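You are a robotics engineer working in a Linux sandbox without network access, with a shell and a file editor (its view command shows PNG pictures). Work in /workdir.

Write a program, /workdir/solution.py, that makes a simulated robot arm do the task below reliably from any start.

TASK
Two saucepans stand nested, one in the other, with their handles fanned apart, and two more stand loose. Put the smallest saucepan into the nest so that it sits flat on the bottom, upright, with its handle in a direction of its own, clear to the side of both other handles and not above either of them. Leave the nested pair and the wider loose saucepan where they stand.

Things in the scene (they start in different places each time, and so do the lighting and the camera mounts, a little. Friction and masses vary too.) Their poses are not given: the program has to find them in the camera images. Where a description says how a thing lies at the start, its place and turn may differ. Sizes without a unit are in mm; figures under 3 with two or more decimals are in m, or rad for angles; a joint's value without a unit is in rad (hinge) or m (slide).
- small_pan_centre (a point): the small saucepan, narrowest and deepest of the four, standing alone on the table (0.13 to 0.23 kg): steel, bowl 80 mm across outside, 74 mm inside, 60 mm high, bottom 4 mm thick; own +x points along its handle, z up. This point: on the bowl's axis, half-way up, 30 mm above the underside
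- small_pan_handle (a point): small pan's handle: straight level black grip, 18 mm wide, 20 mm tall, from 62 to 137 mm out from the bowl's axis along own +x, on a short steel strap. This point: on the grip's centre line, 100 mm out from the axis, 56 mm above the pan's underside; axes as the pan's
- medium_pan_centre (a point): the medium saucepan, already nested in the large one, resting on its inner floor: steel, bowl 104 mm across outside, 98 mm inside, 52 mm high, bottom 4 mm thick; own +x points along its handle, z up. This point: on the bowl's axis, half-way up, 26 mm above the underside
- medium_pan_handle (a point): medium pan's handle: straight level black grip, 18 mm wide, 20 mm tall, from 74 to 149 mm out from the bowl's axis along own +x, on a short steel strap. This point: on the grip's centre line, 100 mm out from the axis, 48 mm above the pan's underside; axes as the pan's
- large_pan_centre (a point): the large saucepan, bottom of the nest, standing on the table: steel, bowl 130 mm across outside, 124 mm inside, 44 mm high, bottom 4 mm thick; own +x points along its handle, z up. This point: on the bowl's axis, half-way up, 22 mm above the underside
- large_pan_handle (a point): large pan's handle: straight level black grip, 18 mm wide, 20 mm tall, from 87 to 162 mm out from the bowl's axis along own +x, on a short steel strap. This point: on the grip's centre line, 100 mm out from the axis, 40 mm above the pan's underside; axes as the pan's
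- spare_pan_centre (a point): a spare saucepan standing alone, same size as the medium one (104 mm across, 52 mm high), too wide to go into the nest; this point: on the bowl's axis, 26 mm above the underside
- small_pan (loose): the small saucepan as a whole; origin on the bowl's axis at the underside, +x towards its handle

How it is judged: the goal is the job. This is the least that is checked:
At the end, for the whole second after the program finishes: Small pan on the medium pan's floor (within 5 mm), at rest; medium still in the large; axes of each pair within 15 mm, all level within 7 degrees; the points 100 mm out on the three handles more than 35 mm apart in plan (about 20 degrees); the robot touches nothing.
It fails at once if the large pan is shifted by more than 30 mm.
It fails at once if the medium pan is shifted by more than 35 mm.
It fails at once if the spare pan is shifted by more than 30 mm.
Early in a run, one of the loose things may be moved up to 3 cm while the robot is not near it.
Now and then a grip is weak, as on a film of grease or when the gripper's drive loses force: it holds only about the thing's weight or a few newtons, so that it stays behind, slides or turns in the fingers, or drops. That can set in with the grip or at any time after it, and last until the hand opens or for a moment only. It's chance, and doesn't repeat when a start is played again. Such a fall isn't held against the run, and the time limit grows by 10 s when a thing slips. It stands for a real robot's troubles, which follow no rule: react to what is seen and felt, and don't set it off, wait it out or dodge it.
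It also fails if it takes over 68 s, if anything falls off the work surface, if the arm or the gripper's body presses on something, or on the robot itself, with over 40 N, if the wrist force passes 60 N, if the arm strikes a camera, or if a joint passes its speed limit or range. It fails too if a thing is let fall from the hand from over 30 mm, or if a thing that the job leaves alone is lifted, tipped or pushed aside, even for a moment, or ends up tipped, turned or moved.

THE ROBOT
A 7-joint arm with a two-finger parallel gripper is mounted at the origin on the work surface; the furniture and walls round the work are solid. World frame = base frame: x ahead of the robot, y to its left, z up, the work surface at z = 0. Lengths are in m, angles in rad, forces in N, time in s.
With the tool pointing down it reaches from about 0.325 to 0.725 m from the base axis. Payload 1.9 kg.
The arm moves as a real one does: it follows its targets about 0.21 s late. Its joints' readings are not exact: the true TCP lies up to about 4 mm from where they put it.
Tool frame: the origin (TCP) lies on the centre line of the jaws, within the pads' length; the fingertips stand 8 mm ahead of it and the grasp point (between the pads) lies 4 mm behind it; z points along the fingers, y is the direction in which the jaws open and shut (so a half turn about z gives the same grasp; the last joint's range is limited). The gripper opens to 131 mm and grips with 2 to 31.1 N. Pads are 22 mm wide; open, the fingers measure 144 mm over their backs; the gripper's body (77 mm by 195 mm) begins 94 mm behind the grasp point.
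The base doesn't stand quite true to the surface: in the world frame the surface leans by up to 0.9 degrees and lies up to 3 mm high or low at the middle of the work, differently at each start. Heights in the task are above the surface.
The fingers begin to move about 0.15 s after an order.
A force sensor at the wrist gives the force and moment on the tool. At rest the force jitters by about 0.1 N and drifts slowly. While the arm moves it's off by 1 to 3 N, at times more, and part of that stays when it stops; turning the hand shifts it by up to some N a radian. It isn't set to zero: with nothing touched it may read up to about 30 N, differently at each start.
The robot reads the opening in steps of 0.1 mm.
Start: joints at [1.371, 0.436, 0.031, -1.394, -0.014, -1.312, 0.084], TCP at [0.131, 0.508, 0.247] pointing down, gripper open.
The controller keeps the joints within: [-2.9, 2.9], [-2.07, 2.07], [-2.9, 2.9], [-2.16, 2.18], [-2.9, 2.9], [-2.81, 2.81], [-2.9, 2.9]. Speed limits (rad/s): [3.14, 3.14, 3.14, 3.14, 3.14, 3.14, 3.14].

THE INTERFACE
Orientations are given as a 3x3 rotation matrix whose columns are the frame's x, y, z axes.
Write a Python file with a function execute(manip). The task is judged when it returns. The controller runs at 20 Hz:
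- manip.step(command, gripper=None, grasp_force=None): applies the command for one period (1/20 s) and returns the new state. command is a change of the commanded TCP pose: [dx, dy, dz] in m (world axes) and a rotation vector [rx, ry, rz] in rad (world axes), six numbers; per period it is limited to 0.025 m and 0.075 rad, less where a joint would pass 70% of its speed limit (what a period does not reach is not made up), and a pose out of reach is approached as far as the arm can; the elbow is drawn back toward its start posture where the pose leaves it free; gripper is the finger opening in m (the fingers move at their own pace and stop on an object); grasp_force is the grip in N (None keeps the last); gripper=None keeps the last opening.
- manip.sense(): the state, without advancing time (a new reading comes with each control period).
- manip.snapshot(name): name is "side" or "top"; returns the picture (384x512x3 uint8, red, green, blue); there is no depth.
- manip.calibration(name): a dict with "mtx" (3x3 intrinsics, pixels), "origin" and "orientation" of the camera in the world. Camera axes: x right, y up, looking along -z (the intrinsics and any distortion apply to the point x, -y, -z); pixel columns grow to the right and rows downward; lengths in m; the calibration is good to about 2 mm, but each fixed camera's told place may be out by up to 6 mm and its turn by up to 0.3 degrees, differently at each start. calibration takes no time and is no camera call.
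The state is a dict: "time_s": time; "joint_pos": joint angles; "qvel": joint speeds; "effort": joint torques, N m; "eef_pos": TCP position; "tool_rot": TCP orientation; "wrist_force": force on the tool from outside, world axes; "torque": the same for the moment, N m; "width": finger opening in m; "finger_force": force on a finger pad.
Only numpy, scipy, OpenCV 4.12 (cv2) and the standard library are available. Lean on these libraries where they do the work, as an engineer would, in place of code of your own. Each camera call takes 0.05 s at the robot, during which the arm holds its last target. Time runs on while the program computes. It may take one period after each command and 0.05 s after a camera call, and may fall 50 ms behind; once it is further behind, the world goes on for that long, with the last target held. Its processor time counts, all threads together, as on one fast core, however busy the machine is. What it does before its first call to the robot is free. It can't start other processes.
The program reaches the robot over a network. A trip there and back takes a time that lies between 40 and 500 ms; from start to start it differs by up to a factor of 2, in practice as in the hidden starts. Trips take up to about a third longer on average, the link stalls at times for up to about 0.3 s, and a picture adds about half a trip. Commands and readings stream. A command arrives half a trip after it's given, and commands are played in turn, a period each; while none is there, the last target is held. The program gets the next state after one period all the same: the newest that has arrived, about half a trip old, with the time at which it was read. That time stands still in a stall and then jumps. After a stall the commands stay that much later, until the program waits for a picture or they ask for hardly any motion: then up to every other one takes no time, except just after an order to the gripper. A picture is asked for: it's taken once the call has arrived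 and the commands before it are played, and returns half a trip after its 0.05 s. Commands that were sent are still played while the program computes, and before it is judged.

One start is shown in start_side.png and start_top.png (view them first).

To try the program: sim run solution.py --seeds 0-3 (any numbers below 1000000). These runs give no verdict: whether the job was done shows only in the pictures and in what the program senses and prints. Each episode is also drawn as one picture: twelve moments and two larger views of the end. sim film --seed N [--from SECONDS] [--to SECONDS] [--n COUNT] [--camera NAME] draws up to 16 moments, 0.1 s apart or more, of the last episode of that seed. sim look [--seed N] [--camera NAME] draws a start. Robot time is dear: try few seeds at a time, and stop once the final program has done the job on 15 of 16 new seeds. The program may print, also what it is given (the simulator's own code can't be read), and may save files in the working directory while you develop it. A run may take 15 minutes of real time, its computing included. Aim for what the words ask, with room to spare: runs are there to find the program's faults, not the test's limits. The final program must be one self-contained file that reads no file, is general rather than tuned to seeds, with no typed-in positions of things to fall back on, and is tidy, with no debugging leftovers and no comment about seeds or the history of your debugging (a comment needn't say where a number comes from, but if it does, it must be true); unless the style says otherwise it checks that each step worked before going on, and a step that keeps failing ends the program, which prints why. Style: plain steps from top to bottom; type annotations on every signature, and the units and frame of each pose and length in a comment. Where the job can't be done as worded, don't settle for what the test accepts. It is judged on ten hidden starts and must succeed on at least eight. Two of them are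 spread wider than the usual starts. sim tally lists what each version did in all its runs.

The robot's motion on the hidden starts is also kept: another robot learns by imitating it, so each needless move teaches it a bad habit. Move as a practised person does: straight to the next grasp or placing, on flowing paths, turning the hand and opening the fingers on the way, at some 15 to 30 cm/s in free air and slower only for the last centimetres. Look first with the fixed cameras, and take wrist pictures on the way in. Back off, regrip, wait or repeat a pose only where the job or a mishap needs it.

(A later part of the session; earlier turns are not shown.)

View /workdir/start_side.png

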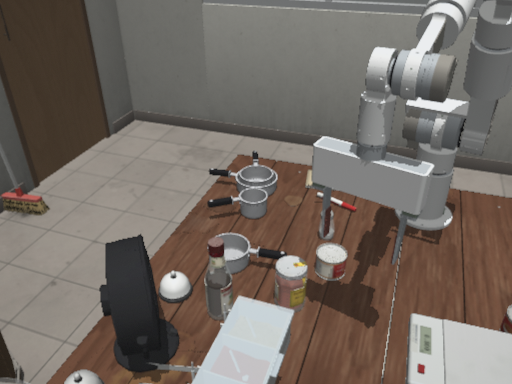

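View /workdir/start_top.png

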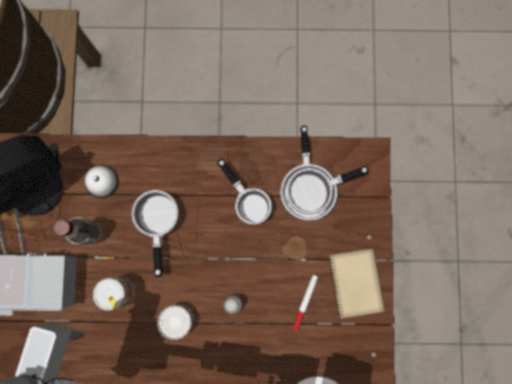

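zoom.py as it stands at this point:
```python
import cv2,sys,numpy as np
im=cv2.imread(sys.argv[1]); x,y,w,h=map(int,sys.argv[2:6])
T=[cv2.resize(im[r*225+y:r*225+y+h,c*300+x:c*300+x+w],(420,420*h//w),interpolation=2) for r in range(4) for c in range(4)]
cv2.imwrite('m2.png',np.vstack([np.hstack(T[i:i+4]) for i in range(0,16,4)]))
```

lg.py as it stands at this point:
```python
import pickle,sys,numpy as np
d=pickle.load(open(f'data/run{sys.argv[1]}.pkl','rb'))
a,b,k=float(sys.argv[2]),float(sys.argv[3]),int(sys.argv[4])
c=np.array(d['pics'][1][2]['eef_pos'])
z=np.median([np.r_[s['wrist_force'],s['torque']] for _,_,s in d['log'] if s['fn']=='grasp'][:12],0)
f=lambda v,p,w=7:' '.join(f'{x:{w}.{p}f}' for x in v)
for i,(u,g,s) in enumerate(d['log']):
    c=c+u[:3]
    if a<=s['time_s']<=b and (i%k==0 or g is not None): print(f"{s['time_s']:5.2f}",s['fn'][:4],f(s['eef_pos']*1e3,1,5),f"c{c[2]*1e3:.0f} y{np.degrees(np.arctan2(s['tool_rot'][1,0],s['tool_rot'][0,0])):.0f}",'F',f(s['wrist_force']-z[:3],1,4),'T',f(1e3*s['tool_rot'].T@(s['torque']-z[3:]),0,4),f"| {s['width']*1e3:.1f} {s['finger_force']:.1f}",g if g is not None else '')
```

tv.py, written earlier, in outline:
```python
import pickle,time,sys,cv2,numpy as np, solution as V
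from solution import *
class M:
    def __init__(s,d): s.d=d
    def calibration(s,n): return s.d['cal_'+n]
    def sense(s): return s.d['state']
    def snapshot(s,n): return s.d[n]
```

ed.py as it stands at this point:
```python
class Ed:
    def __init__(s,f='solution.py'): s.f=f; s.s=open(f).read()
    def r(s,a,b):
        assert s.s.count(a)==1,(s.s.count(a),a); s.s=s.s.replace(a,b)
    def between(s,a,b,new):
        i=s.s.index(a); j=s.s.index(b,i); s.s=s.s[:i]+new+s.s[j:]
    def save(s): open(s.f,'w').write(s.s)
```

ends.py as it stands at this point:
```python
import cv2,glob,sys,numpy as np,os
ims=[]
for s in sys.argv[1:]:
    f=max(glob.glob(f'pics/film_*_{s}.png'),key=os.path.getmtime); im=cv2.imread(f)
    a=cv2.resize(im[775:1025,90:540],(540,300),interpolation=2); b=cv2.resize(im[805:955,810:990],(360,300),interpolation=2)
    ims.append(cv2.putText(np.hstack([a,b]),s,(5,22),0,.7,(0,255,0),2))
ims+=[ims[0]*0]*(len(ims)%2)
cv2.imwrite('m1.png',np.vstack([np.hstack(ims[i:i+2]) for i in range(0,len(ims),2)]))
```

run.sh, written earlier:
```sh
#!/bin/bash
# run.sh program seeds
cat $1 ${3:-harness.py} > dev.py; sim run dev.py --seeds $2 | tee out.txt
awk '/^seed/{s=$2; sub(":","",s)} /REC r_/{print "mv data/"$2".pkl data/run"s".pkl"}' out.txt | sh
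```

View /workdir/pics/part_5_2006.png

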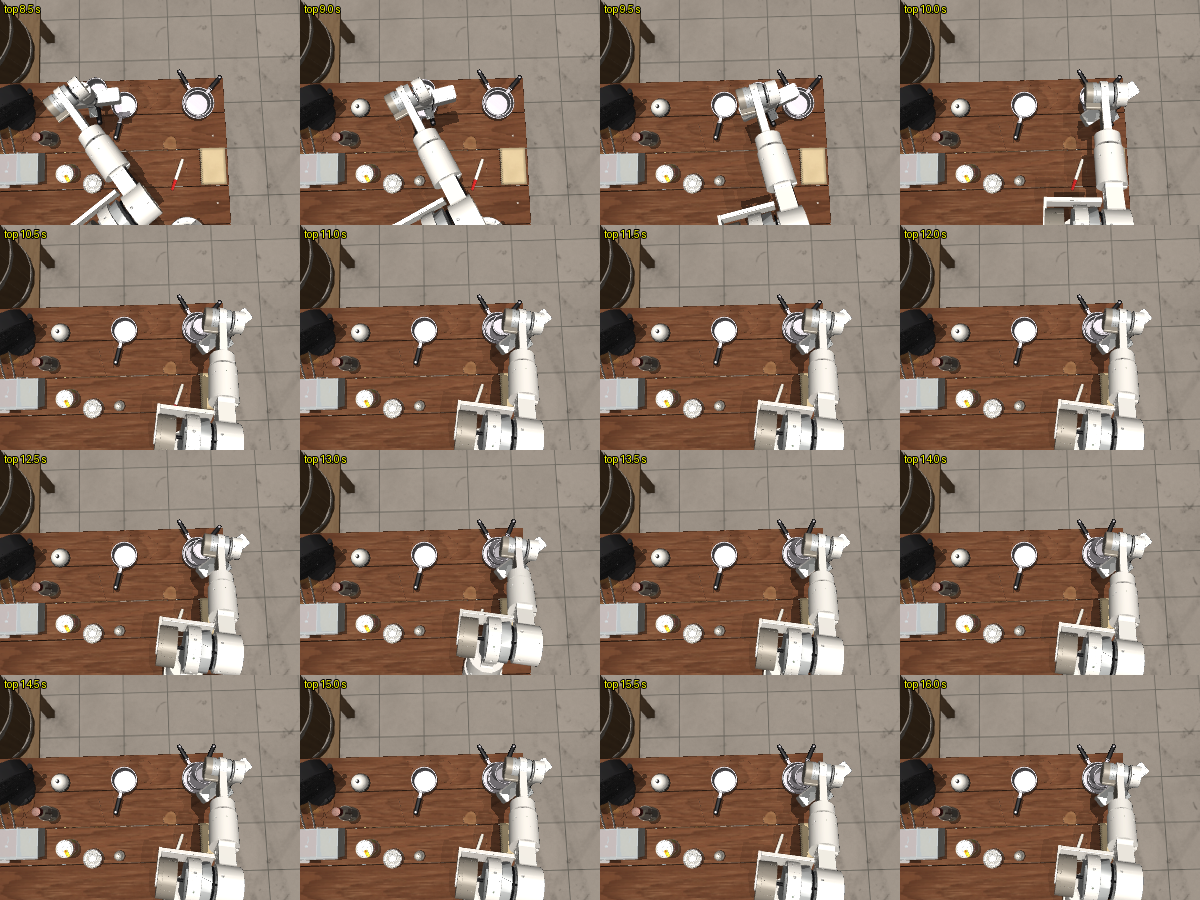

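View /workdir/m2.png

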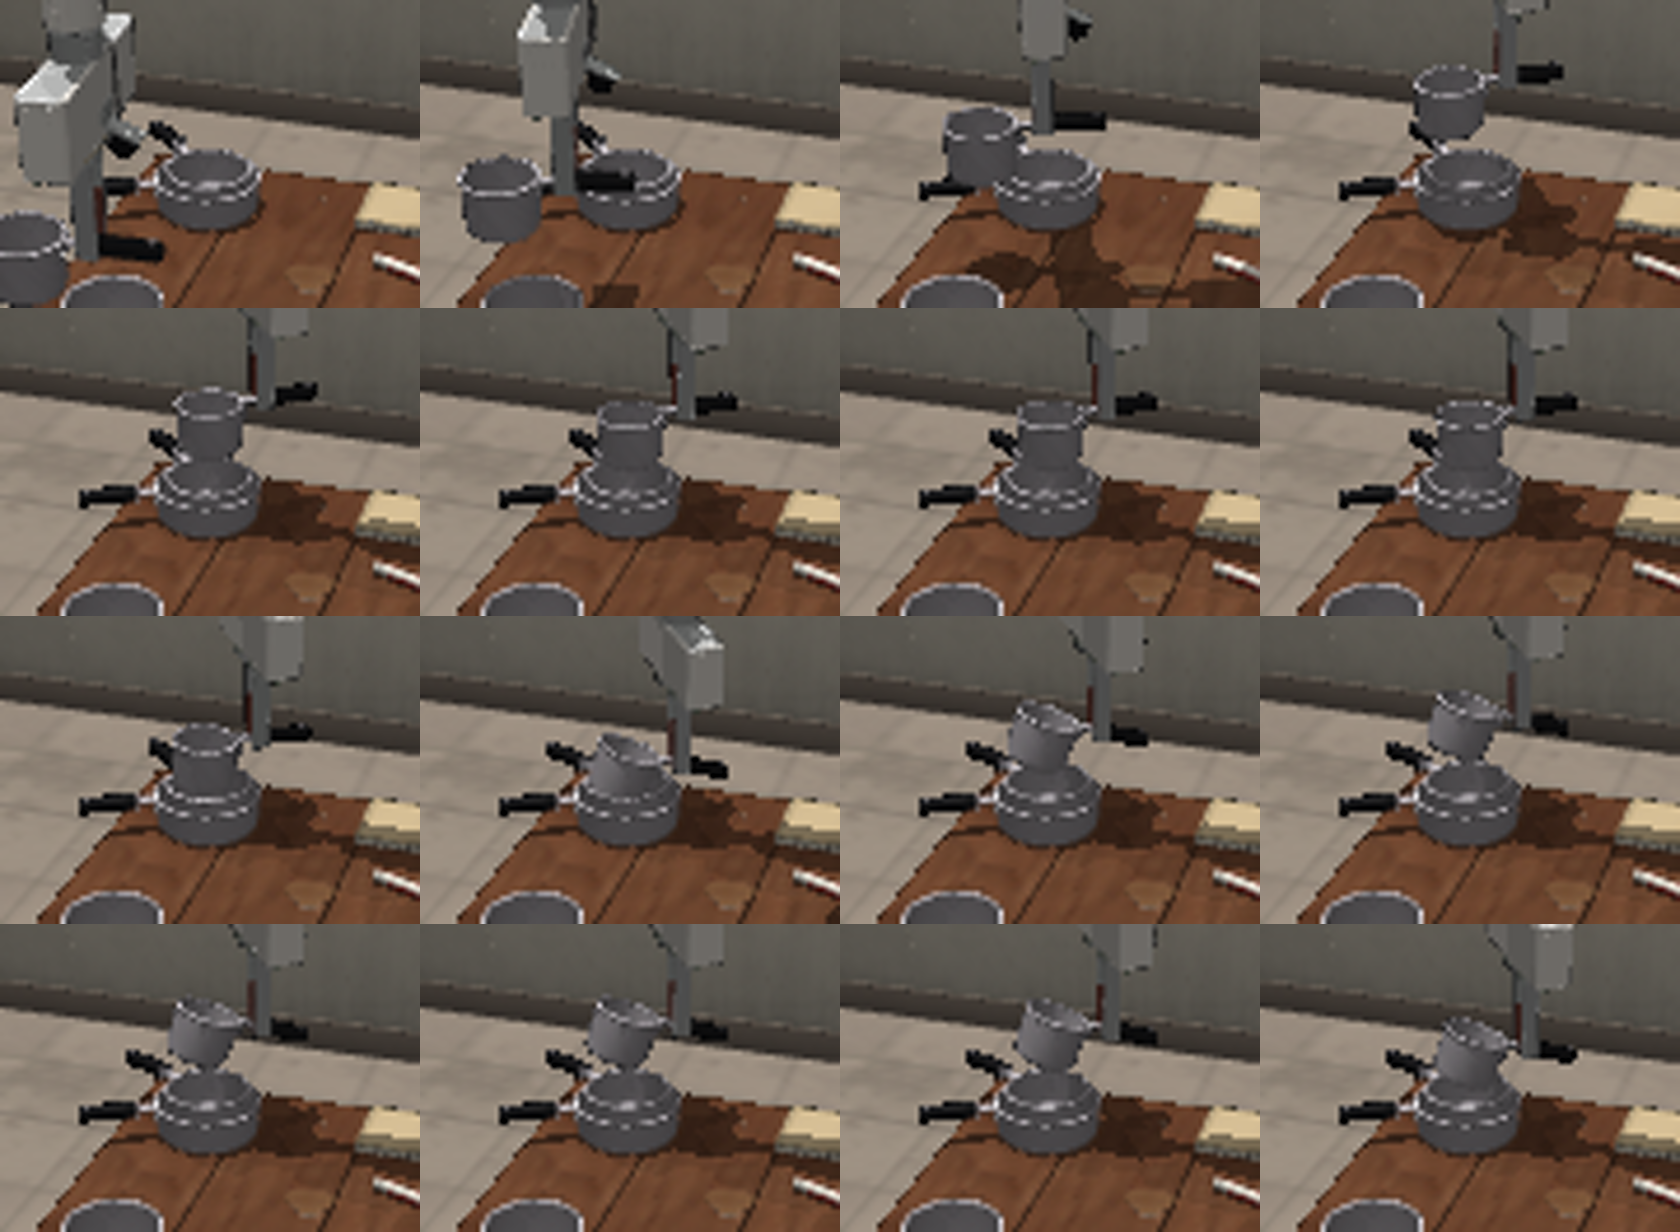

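```bash
cd /workdir && sim film --seed 2006 --from 11.7 --to 13.2 --n 16 --camera side; python3 zoom.py $(ls -t pics/part*2006.png|head -1) 125 65 66 50; ./run.sh solution.py 2006 | grep -v -E "REC|drawn"; python3 lg.py 2006 10 15 2; sim tally | tail -2
```

View /workdir/m2.png

```text
picture: /workdir/pics/part_6_2006.png
seed 2006: ran (17.78 s, 0.46 s of it while the program computed)
  peaks (forces smoothed over 0.04 s; joint_speed as a share of its limit): {'wrist_N': 10.11, 'joint_speed': 0.29}
  printed:
      1.2 survey: L Pan([551.  -63.5  -0.1] yaw 29 tilt 0.0) M Pan([547.9 -61.5   5.9] yaw -42 tilt 0.0) Pan([609.8 373.7   0. ] yaw -176 tilt 0.0)
      1.2 plan: hold-1 out 0.078 open 0.046 -2.513
      4.2 fit: Pan([594.3 357.8   0. ] yaw -176 tilt 0.0) 0.414
      4.8 fit: Pan([594.9 358.1   0. ] yaw -176 tilt 0.0) 0.588
      4.8 fit: Pan([594.8 357.9   0. ] yaw -177 tilt 0.0) 0.599
      4.8 plan: hold-1 out 0.078 open 0.046 -2.513
     11.2 find_held: Pan([547.6 -67.7  76.5] yaw -144 tilt 0.1) 0.519
     16.3 fit: Pan([547.9 -61.2   9.9] yaw -145 tilt 0.0) 0.607
     16.3 fit: Pan([548.1 -62.8   9.6] yaw -145 tilt 1.4) 0.612
    Done: the small pan sits in the nest.
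1 run
10.10 carr 486.8 -76.0 182.1 c123 y34 F -0.8 -0.7 -2.1 T  -14 -130   -0 | 17.8 30.9 
11.39 lowe 484.8 -107.4 129.8 c122 y36 F -0.1  0.1 -2.2 T   34  -85   -9 | 17.8 30.9 
11.53 lowe 484.7 -107.4 129.8 c116 y36 F -0.3  0.1 -2.0 T   29  -80  -13 | 17.8 30.9 
11.63 lowe 484.7 -107.4 129.8 c108 y36 F -0.2  0.1 -2.1 T   22  -91   -5 | 17.8 30.9 
11.73 lowe 484.7 -107.4 129.8 c100 y36 F -0.2  0.1 -2.2 T   46  -87  -16 | 17.8 30.9 
11.82 lowe 484.7 -107.4 129.7 c92 y36 F -0.1  0.0 -2.2 T    7  -90   -6 | 17.8 30.9 
11.92 lowe 484.9 -106.2 128.6 c84 y36 F -0.1  0.1 -1.6 T    0 -114    2 | 17.8 30.9 
12.03 lowe 485.0 -103.2 123.1 c76 y36 F  0.1  0.6 -2.0 T   52  -88  -13 | 17.8 30.9 
12.13 lowe 484.7 -102.3 116.1 c68 y36 F  0.1  0.0 -1.6 T   30  -88    7 | 17.8 30.9 
12.22 lowe 484.8 -101.8 109.2 c60 y36 F  0.0  0.4 -2.1 T   46  -86  -10 | 17.8 30.9 
12.32 lowe 484.8 -101.7 102.1 c57 y36 F -0.0  0.6 -2.2 T   22  -84    0 | 17.8 30.9 
12.43 lowe 484.8 -101.6  93.0 c57 y36 F  0.2  0.3 -1.4 T   15  -80   -6 | 17.8 30.9 
12.53 lowe 484.4 -101.5  87.0 c56 y36 F -0.2  0.4 -2.4 T   61 -113  -15 | 17.8 30.9 
12.60 lowe 485.2 -101.6  83.1 c56 y36 F -0.3  0.5 -1.6 T   37  -59    2 | 17.8 30.9 
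12.72 lowe 484.9 -101.4  74.3 c55 y36 F -0.8  0.2 -2.2 T   27  -83    5 | 17.8 30.9 
12.82 lowe 484.5 -101.2  68.4 c55 y36 F -0.2 -0.0 -2.8 T   24 -110  -18 | 17.8 30.9 
12.92 lowe 484.7 -101.2  65.8 c54 y36 F  0.1  0.3 -2.2 T   32  -92   -5 | 17.8 30.9 
13.04 lowe 485.0 -101.2  64.2 c54 y36 F -0.2  0.2 -2.1 T   53  -94   -0 | 17.8 30.9 
13.11 lowe 485.0 -101.2  63.7 c53 y36 F -0.1 -0.2 -2.1 T   29  -89    6 | 17.8 30.9 
13.20 lowe 485.1 -101.2  63.0 c53 y36 F -0.1  0.2 -1.9 T   53  -96   -8 | 17.8 30.9 
13.30 lowe 485.0 -101.1  62.4 c52 y36 F  0.1  0.4 -1.9 T   33  -83    4 | 17.8 30.9 
13.43 lowe 485.0 -101.1  61.6 c52 y36 F  0.1  0.2 -2.2 T   14  -86   -8 | 17.8 30.9 
13.53 lowe 484.9 -101.2  61.1 c51 y36 F -0.1  0.1 -1.6 T   21  -72   -6 | 17.8 30.9 
13.60 lowe 485.1 -101.3  60.9 c51 y36 F -0.2  0.1 -1.4 T   55  -49   -4 | 17.8 30.9 
13.70 lowe 485.2 -101.4  60.7 c50 y36 F -0.5  0.0  0.5 T   71  -53  -15 | 17.8 30.9 
13.75  485.3 -101.5  60.7 c55 y36 F -0.7  0.2  1.5 T  126  -63  -33 | 17.8 30.9 0.046
13.91  485.4 -101.8  60.4 c55 y36 F -1.3  0.7  5.2 T  273  -95  -34 | 17.8 30.9 
14.03  485.6 -102.0  60.3 c55 y36 F -2.0  0.4  7.9 T  388  -95  -45 | 17.8 30.9 
14.09  485.7 -102.0  60.2 c55 y36 F -1.8  0.3  8.8 T  445  -78  -53 | 17.8 30.9 
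14.20  485.9 -102.2  60.1 c55 y36 F -2.5  0.5  9.9 T  469  -82  -62 | 17.8 30.9 
14.31  486.0 -102.0  60.3 c55 y36 F -0.4  0.3  5.6 T  130  116  -39 | 17.8 30.9 
14.40  484.4 -101.2  59.5 c55 y36 F -0.7  0.6 -0.3 T   74  -14    2 | 26.6 0.0 
14.50  484.5 -101.4  60.4 c58 y36 F  0.2  0.1  0.2 T   42   20   -9 | 42.5 0.0 
14.57  484.3 -101.1  60.5 c67 y36 F  0.1 -0.0 -0.1 T   42   34  -13 | 45.3 0.0 
14.57  484.3 -101.1  60.5 c81 y36 F  0.1 -0.0 -0.1 T   42   34  -13 | 45.3 0.0 
14.83  484.7 -101.3  61.4 c93 y36 F  0.0  0.3 -0.2 T   20   10  -26 | 46.0 0.0 
14.89  484.7 -101.3  61.5 c99 y36 F  0.0  0.3 -0.4 T   40   24  -14 | 46.0 0.0 
version 27, solution.py as it stands: 8 runs, on seeds 2000-2007; peak wrist force 11 N, highest fall 8 mm, largest shift of a thing to be left alone 36 mm
version 28, dev.py: 1 runs, on seeds 2006; peak wrist force 10 N, highest fall 0 mm, largest shift of a thing to be left alone 0 mm
```

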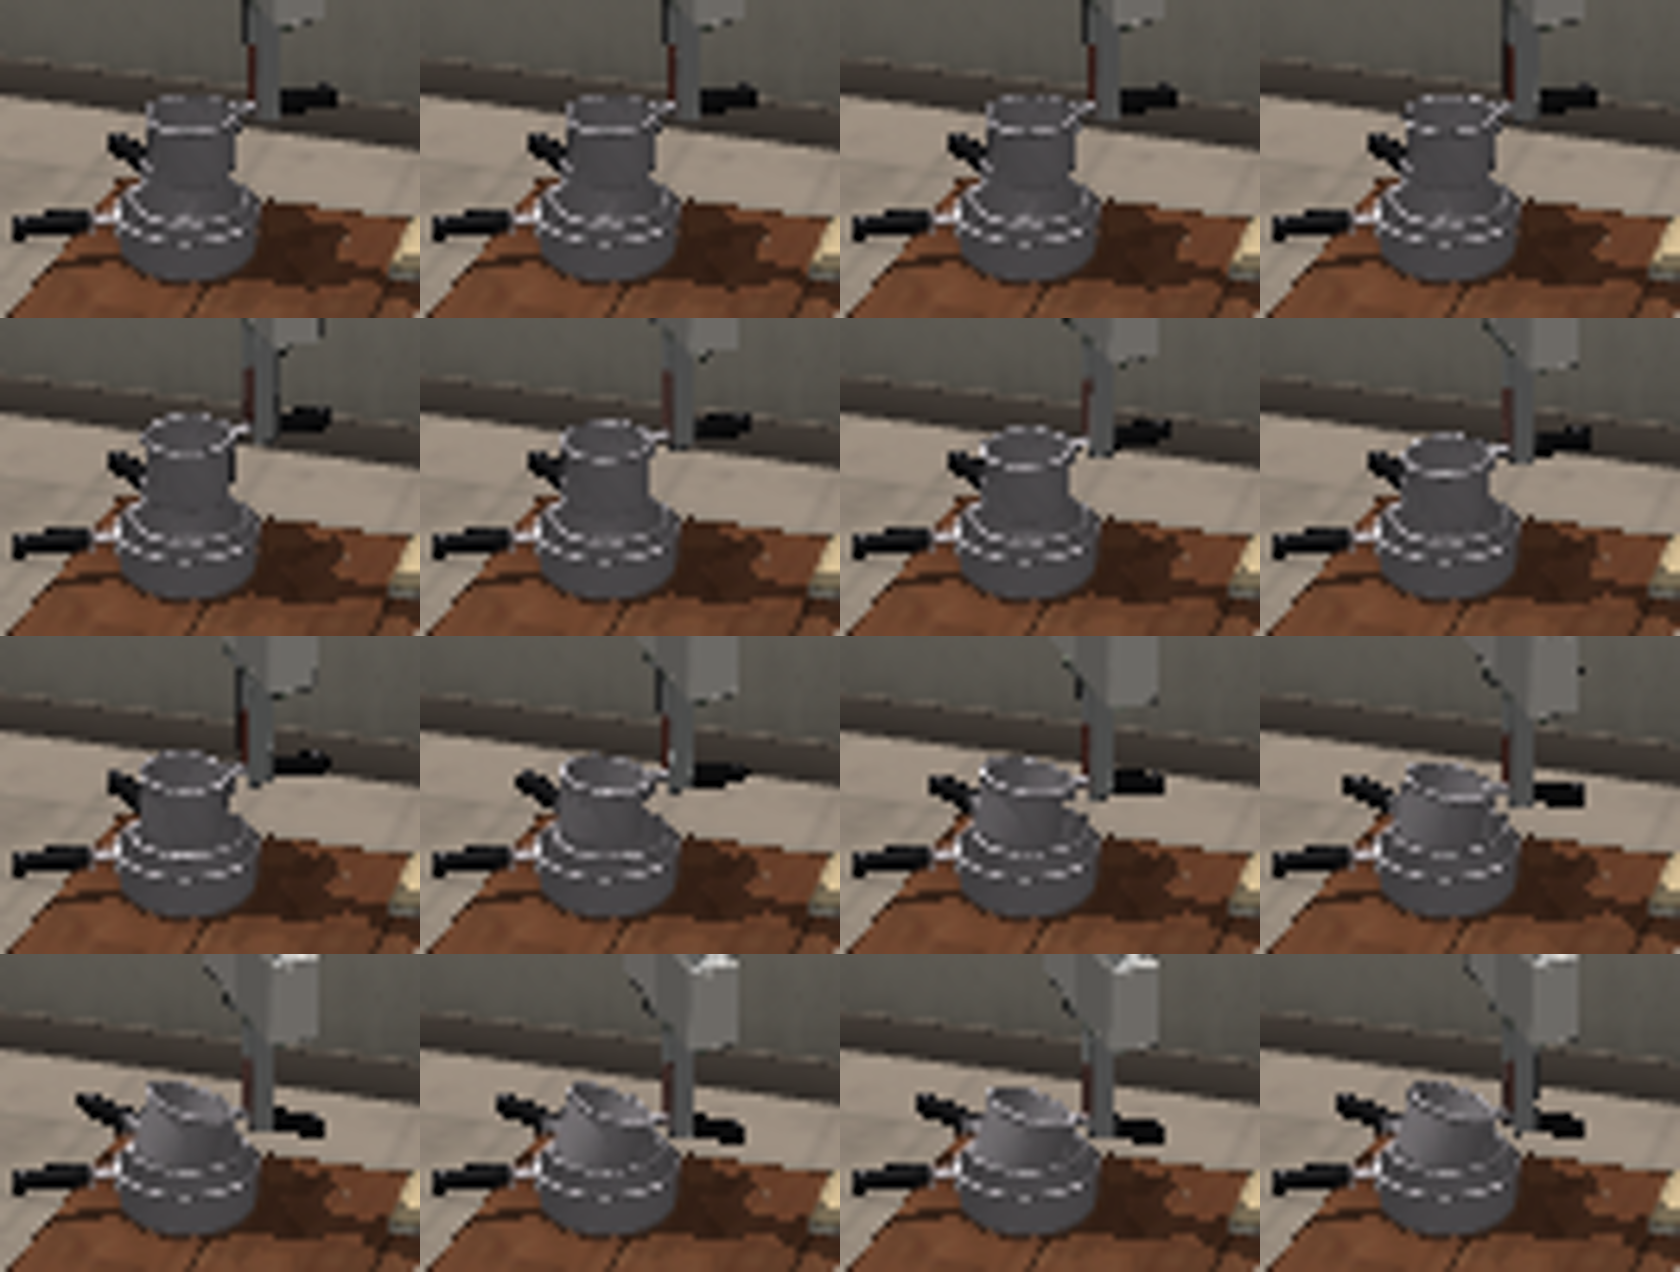

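```bash
cd /workdir && cat > t13.py <<'E'
from tv import *
for s in sys.argv[1:]:
    d=pickle.load(open(f'data/run{s}.pkl','rb'))
    class R:
        def calibration(s,n): return d['cal'][n]
        def snapshot(s,n): s.st=d['pics'][s.i[n]][2]; return d['pics'][s.i[n]][1]
        def sense(s): return s.st
    r=R(); r.i=dict(top=0,side=1)
    C=Cameras(Camera(r,'top',.4),Camera(r,'side',.6)); sc,sm=survey(C)
    r.i=dict(top=-2,side=-1); C.look()
    y=bearing(r.st['eef_pos']-sc.medium.pos)
    p,c=fit(C,in_nest(sc,y)._replace(nested=True),.01,.003,(0,0,.3),200)
    print(s,(1e3*p.rot.T@(p.pos-in_nest(sc,y).pos)).round(1),round(c,2))
E
python3 t13.py 1000 1001 1002 1003 1004 1005 1006 1007 2006 102 103 104 16 18 24 58 59 20 23 25 52 77
```

```text
1000 [ 3.7 -5.  -0.4] 0.56
1001 [ 0.3  1.1 -0. ] 0.56
1002 [-0.2 -0.2  0.6] 0.6
1003 [0.6 1.3 0.1] 0.56
1004 [-0.4  2.  -0.8] 0.64
1005 [ 0.7 -2.5 -0.3] 0.6
1006 [0.6 1.4 0.2] 0.63
1007 [-0.7 -1.9 -0.4] 0.41
2006 [-0.1 -0.3  0.1] 0.61
102 [ 0.4 -0.6 -0.2] 0.59
103 [2.4 5.3 0.4] 0.66
104 [0.8 1.2 0.1] 0.34
16 [ 1.5  1.9 -0.7] 0.55
18 [-7.3 -1.6 -0.1] 0.44
24 [ 1.2  1.4 -0.1] 0.67
58 [-0.9  2.4 -1.1] 0.36
59 [ 1.4 -1.1  0.3] 0.66
20 [-0.7  0.6 -0. ] 0.6
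23 [ 0.5  0.5 -1.2] 0.47
25 [-1.3  0.9  1.4] 0.58
52 [-2.6 -1.3 -0.1] 0.52
77 [0.  0.6 0.5] 0.37
```

```bash
cd /workdir && python3 - <<'E'
from ed import Ed
e=Ed()
e.r('''TRAVEL = 0.220''','''AIM = np.array([-0.0035, 0.0, 0.0])  # m, pan's frame, off the nest's axis: a slip swings the foot the other way
TRAVEL = 0.220''')
e.r("down = arm.pos + goal.point(rim) - held.point(rim)","down = arm.pos + goal.point(rim + AIM) - held.point(rim)")
e.save()
E
awk 'length>120' solution.py; sim run solution.py --seeds 3000-3007 | grep -v drawn; python3 ends.py $(seq 3000 3007); sim tally | tail -1
```

View /workdir/m1.png

```text
seed 3000: ran (15.39 s, 0.4 s of it while the program computed)
  peaks (forces smoothed over 0.04 s; joint_speed as a share of its limit): {'wrist_N': 6.93, 'joint_speed': 0.18}
  printed:
    Done: the small pan sits in the nest.
seed 3001: ran (16.83 s, 0.55 s of it while the program computed)
  peaks (forces smoothed over 0.04 s; joint_speed as a share of its limit): {'wrist_N': 8.73, 'joint_speed': 0.28}
  printed:
    Done: the small pan sits in the nest.
seed 3002: ran (16.32 s, 0.39 s of it while the program computed)
  peaks (forces smoothed over 0.04 s; joint_speed as a share of its limit): {'wrist_N': 9.64, 'joint_speed': 0.27}
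  printed:
    Done: the small pan sits in the nest.
seed 3003: ran (18.95 s, 0.57 s of it while the program computed)
  peaks (forces smoothed over 0.04 s; joint_speed as a share of its limit): {'wrist_N': 6.16, 'joint_speed': 0.37}
  printed:
    Done: the small pan sits in the nest.
seed 3004: ran (16.45 s, 0.4 s of it while the program computed)
  peaks (forces smoothed over 0.04 s; joint_speed as a share of its limit): {'wrist_N': 9.07, 'joint_speed': 0.29}
  printed:
    Done: the small pan sits in the nest.
seed 3005: ran (17.76 s, 0.59 s of it while the program computed)
  peaks (forces smoothed over 0.04 s; joint_speed as a share of its limit): {'wrist_N': 4.09, 'joint_speed': 0.31}
  printed:
    Done: the small pan sits in the nest.
seed 3006: ran (15.57 s, 0.57 s of it while the program computed)
  peaks (forces smoothed over 0.04 s; joint_speed as a share of its limit): {'wrist_N': 3.6, 'joint_speed': 0.25}
  printed:
    Done: the small pan sits in the nest.
seed 3007: ran (17.87 s, 0.59 s of it while the program computed)
  peaks (forces smoothed over 0.04 s; joint_speed as a share of its limit): {'wrist_N': 7.41, 'joint_speed': 0.43}
  printed:
    Done: the small pan sits in the nest.
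8 run
version 29, solution.py as it stands: 8 runs, on seeds 3000-3007; peak wrist force 10 N, highest fall 0 mm, largest shift of a thing to be left alone 0 mm
```

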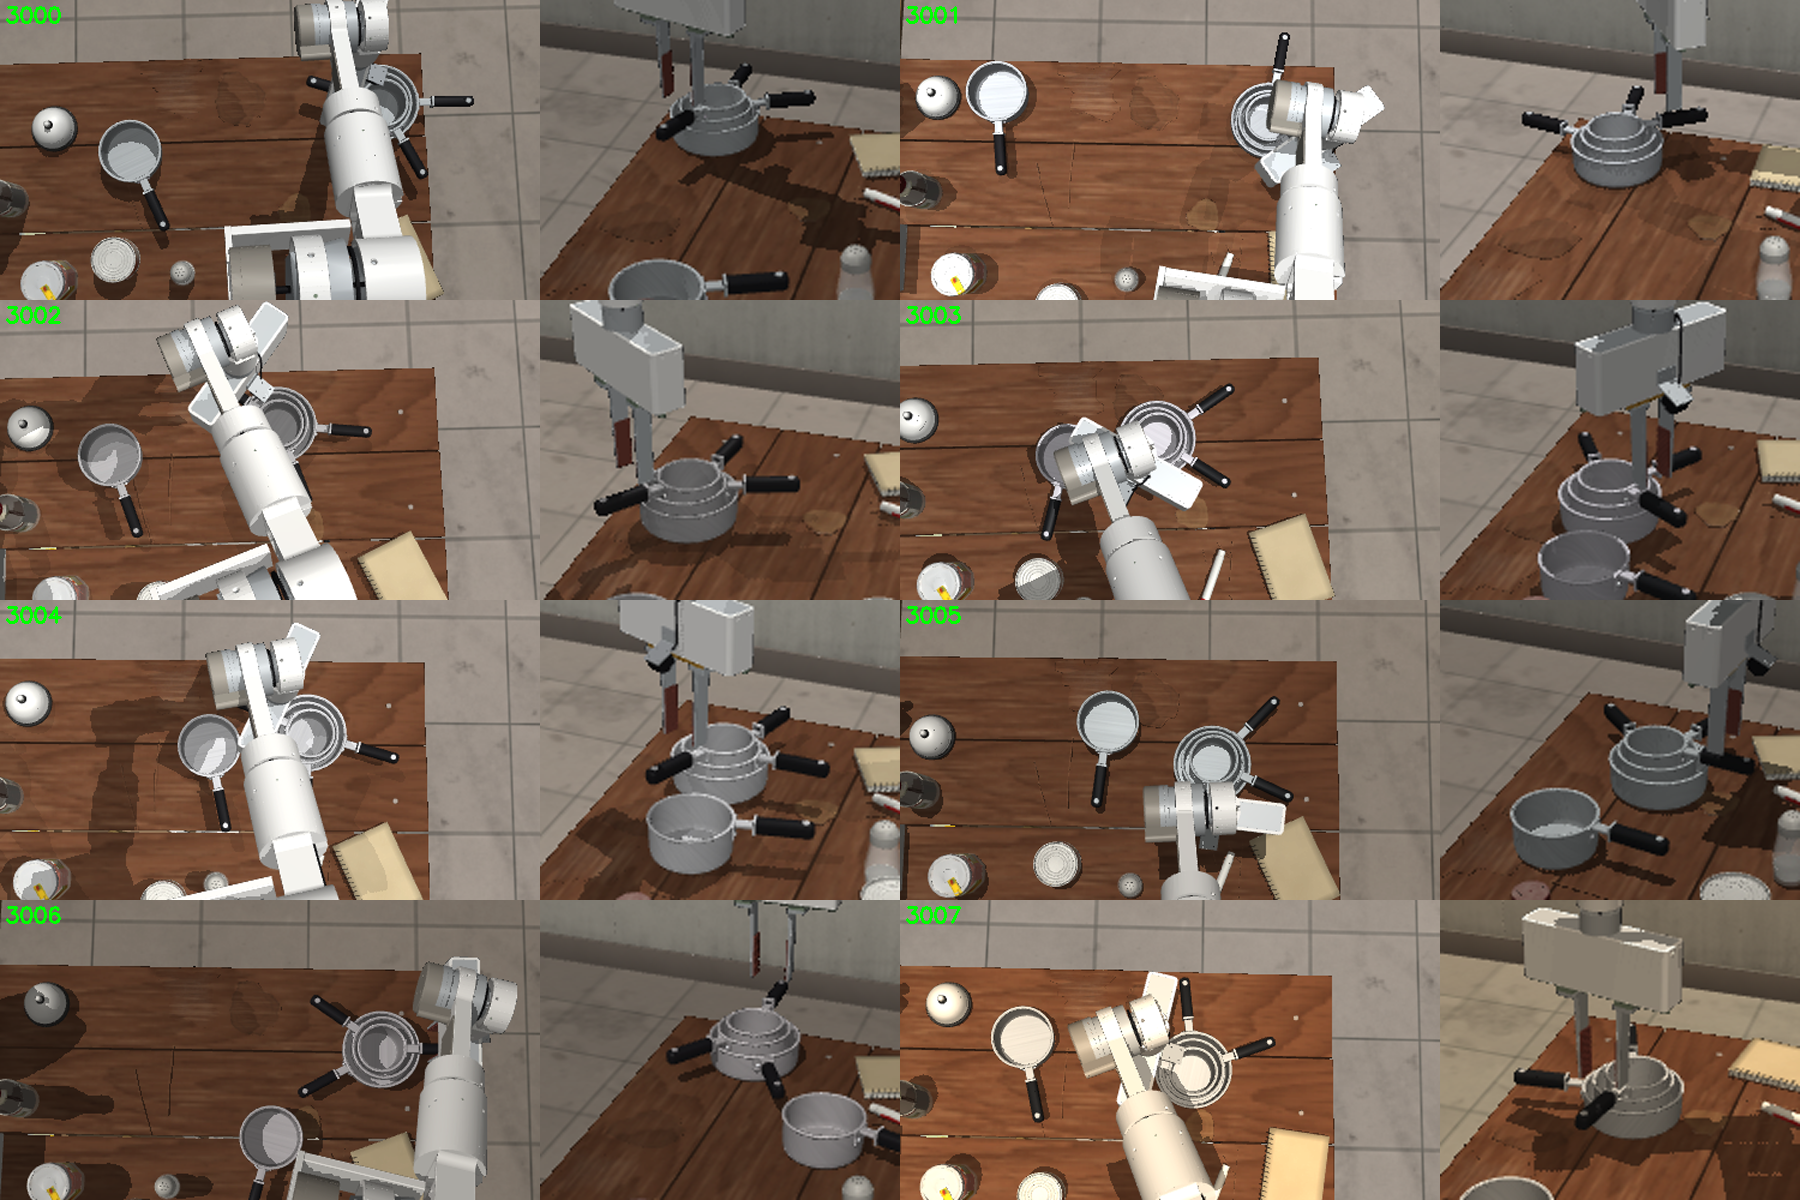

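```bash
cd /workdir && sim run solution.py --seeds 3008-3015 | grep -v drawn; python3 ends.py $(seq 3008 3015); sim tally | tail -1
```

View /workdir/m1.png

```text
seed 3008: ran (16.09 s, 0.61 s of it while the program computed)
  peaks (forces smoothed over 0.04 s; joint_speed as a share of its limit): {'wrist_N': 7.74, 'joint_speed': 0.16}
  printed:
    Done: the small pan sits in the nest.
seed 3009: ran (15.16 s, 0.59 s of it while the program computed)
  peaks (forces smoothed over 0.04 s; joint_speed as a share of its limit): {'wrist_N': 5.99, 'joint_speed': 0.49}
  printed:
    Done: the small pan sits in the nest.
seed 3010: ran (16.3 s, 0.6 s of it while the program computed)
  peaks (forces smoothed over 0.04 s; joint_speed as a share of its limit): {'wrist_N': 4.59, 'joint_speed': 0.22}
  printed:
    Done: the small pan sits in the nest.
seed 3011: ran (15.46 s, 0.48 s of it while the program computed)
  peaks (forces smoothed over 0.04 s; joint_speed as a share of its limit): {'wrist_N': 8.39, 'joint_speed': 0.52}
  printed:
    Done: the small pan sits in the nest.
seed 3012: ran (15.77 s, 0.57 s of it while the program computed)
  peaks (forces smoothed over 0.04 s; joint_speed as a share of its limit): {'wrist_N': 4.34, 'joint_speed': 0.37}
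  printed:
    Done: the small pan sits in the nest.
seed 3013: ran (19.13 s, 0.7 s of it while the program computed)
  peaks (forces smoothed over 0.04 s; joint_speed as a share of its limit): {'wrist_N': 6.78, 'joint_speed': 0.27}
  printed:
    Mishap: the pan did not come up with the hand.
    Done: the small pan sits in the nest.
seed 3014: ran (15.28 s, 0.39 s of it while the program computed)
  peaks (forces smoothed over 0.04 s; joint_speed as a share of its limit): {'wrist_N': 7.6, 'joint_speed': 0.41}
  printed:
    Done: the small pan sits in the nest.
seed 3015: ran (16.89 s, 0.4 s of it while the program computed)
  peaks (forces smoothed over 0.04 s; joint_speed as a share of its limit): {'wrist_N': 8.72, 'joint_speed': 0.44}
  printed:
    Done: the small pan sits in the nest.
8 run
version 29, solution.py as it stands: 16 runs, on seeds 3000-3015; peak wrist force 10 N, highest fall 0 mm, largest shift of a thing to be left alone 0 mm
```

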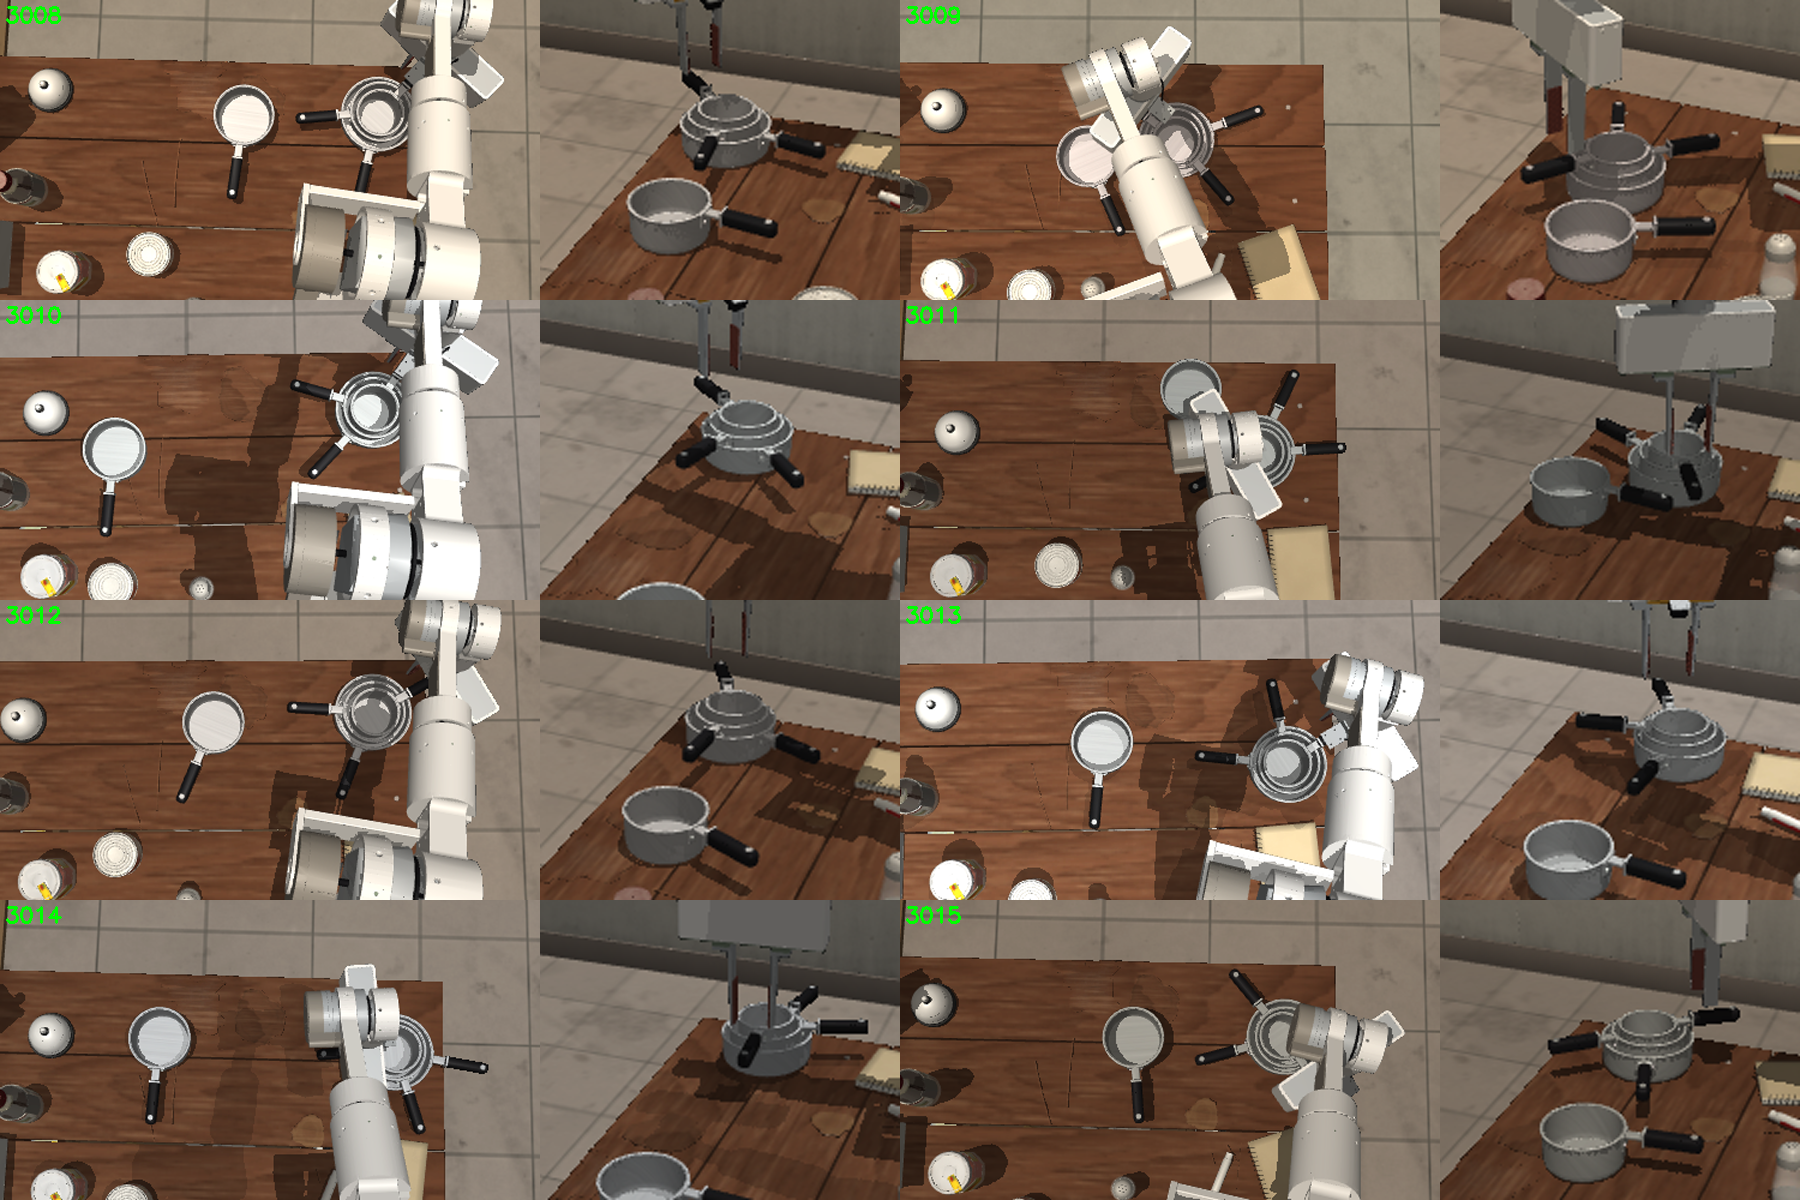

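```bash
cd /workdir && sim film --seed 3013 --from 4.8 --to 7.8 --n 16 --camera side; python3 zoom.py $(ls -t pics/part*3013.png|head -1) 95 95 100 75; grep -n -i -E "seed|debug|open\(|pickle" solution.py; sim tally | tail -1
```

View /workdir/m2.png

```text
picture: /workdir/pics/part_7_3013.png
version 29, solution.py as it stands: 16 runs, on seeds 3000-3015; peak wrist force 10 N, highest fall 0 mm, largest shift of a thing to be left alone 0 mm
```

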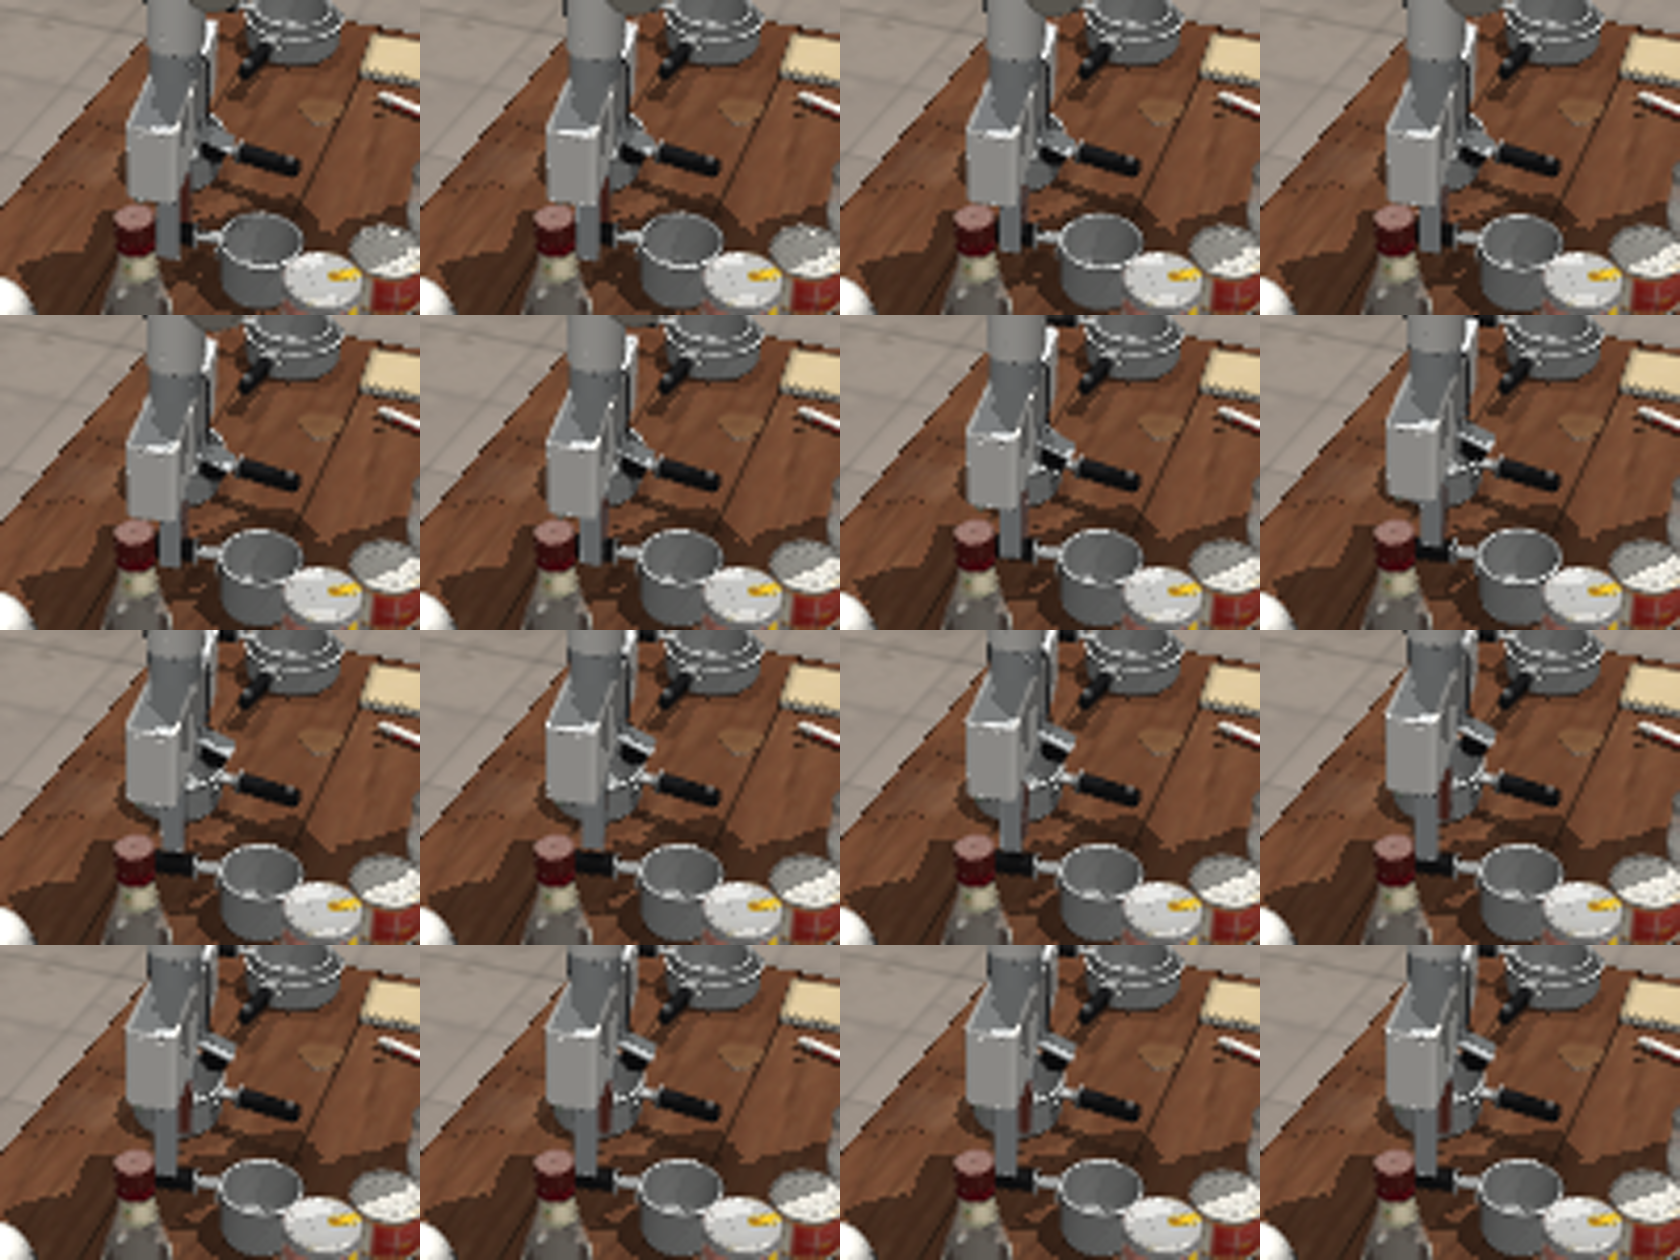

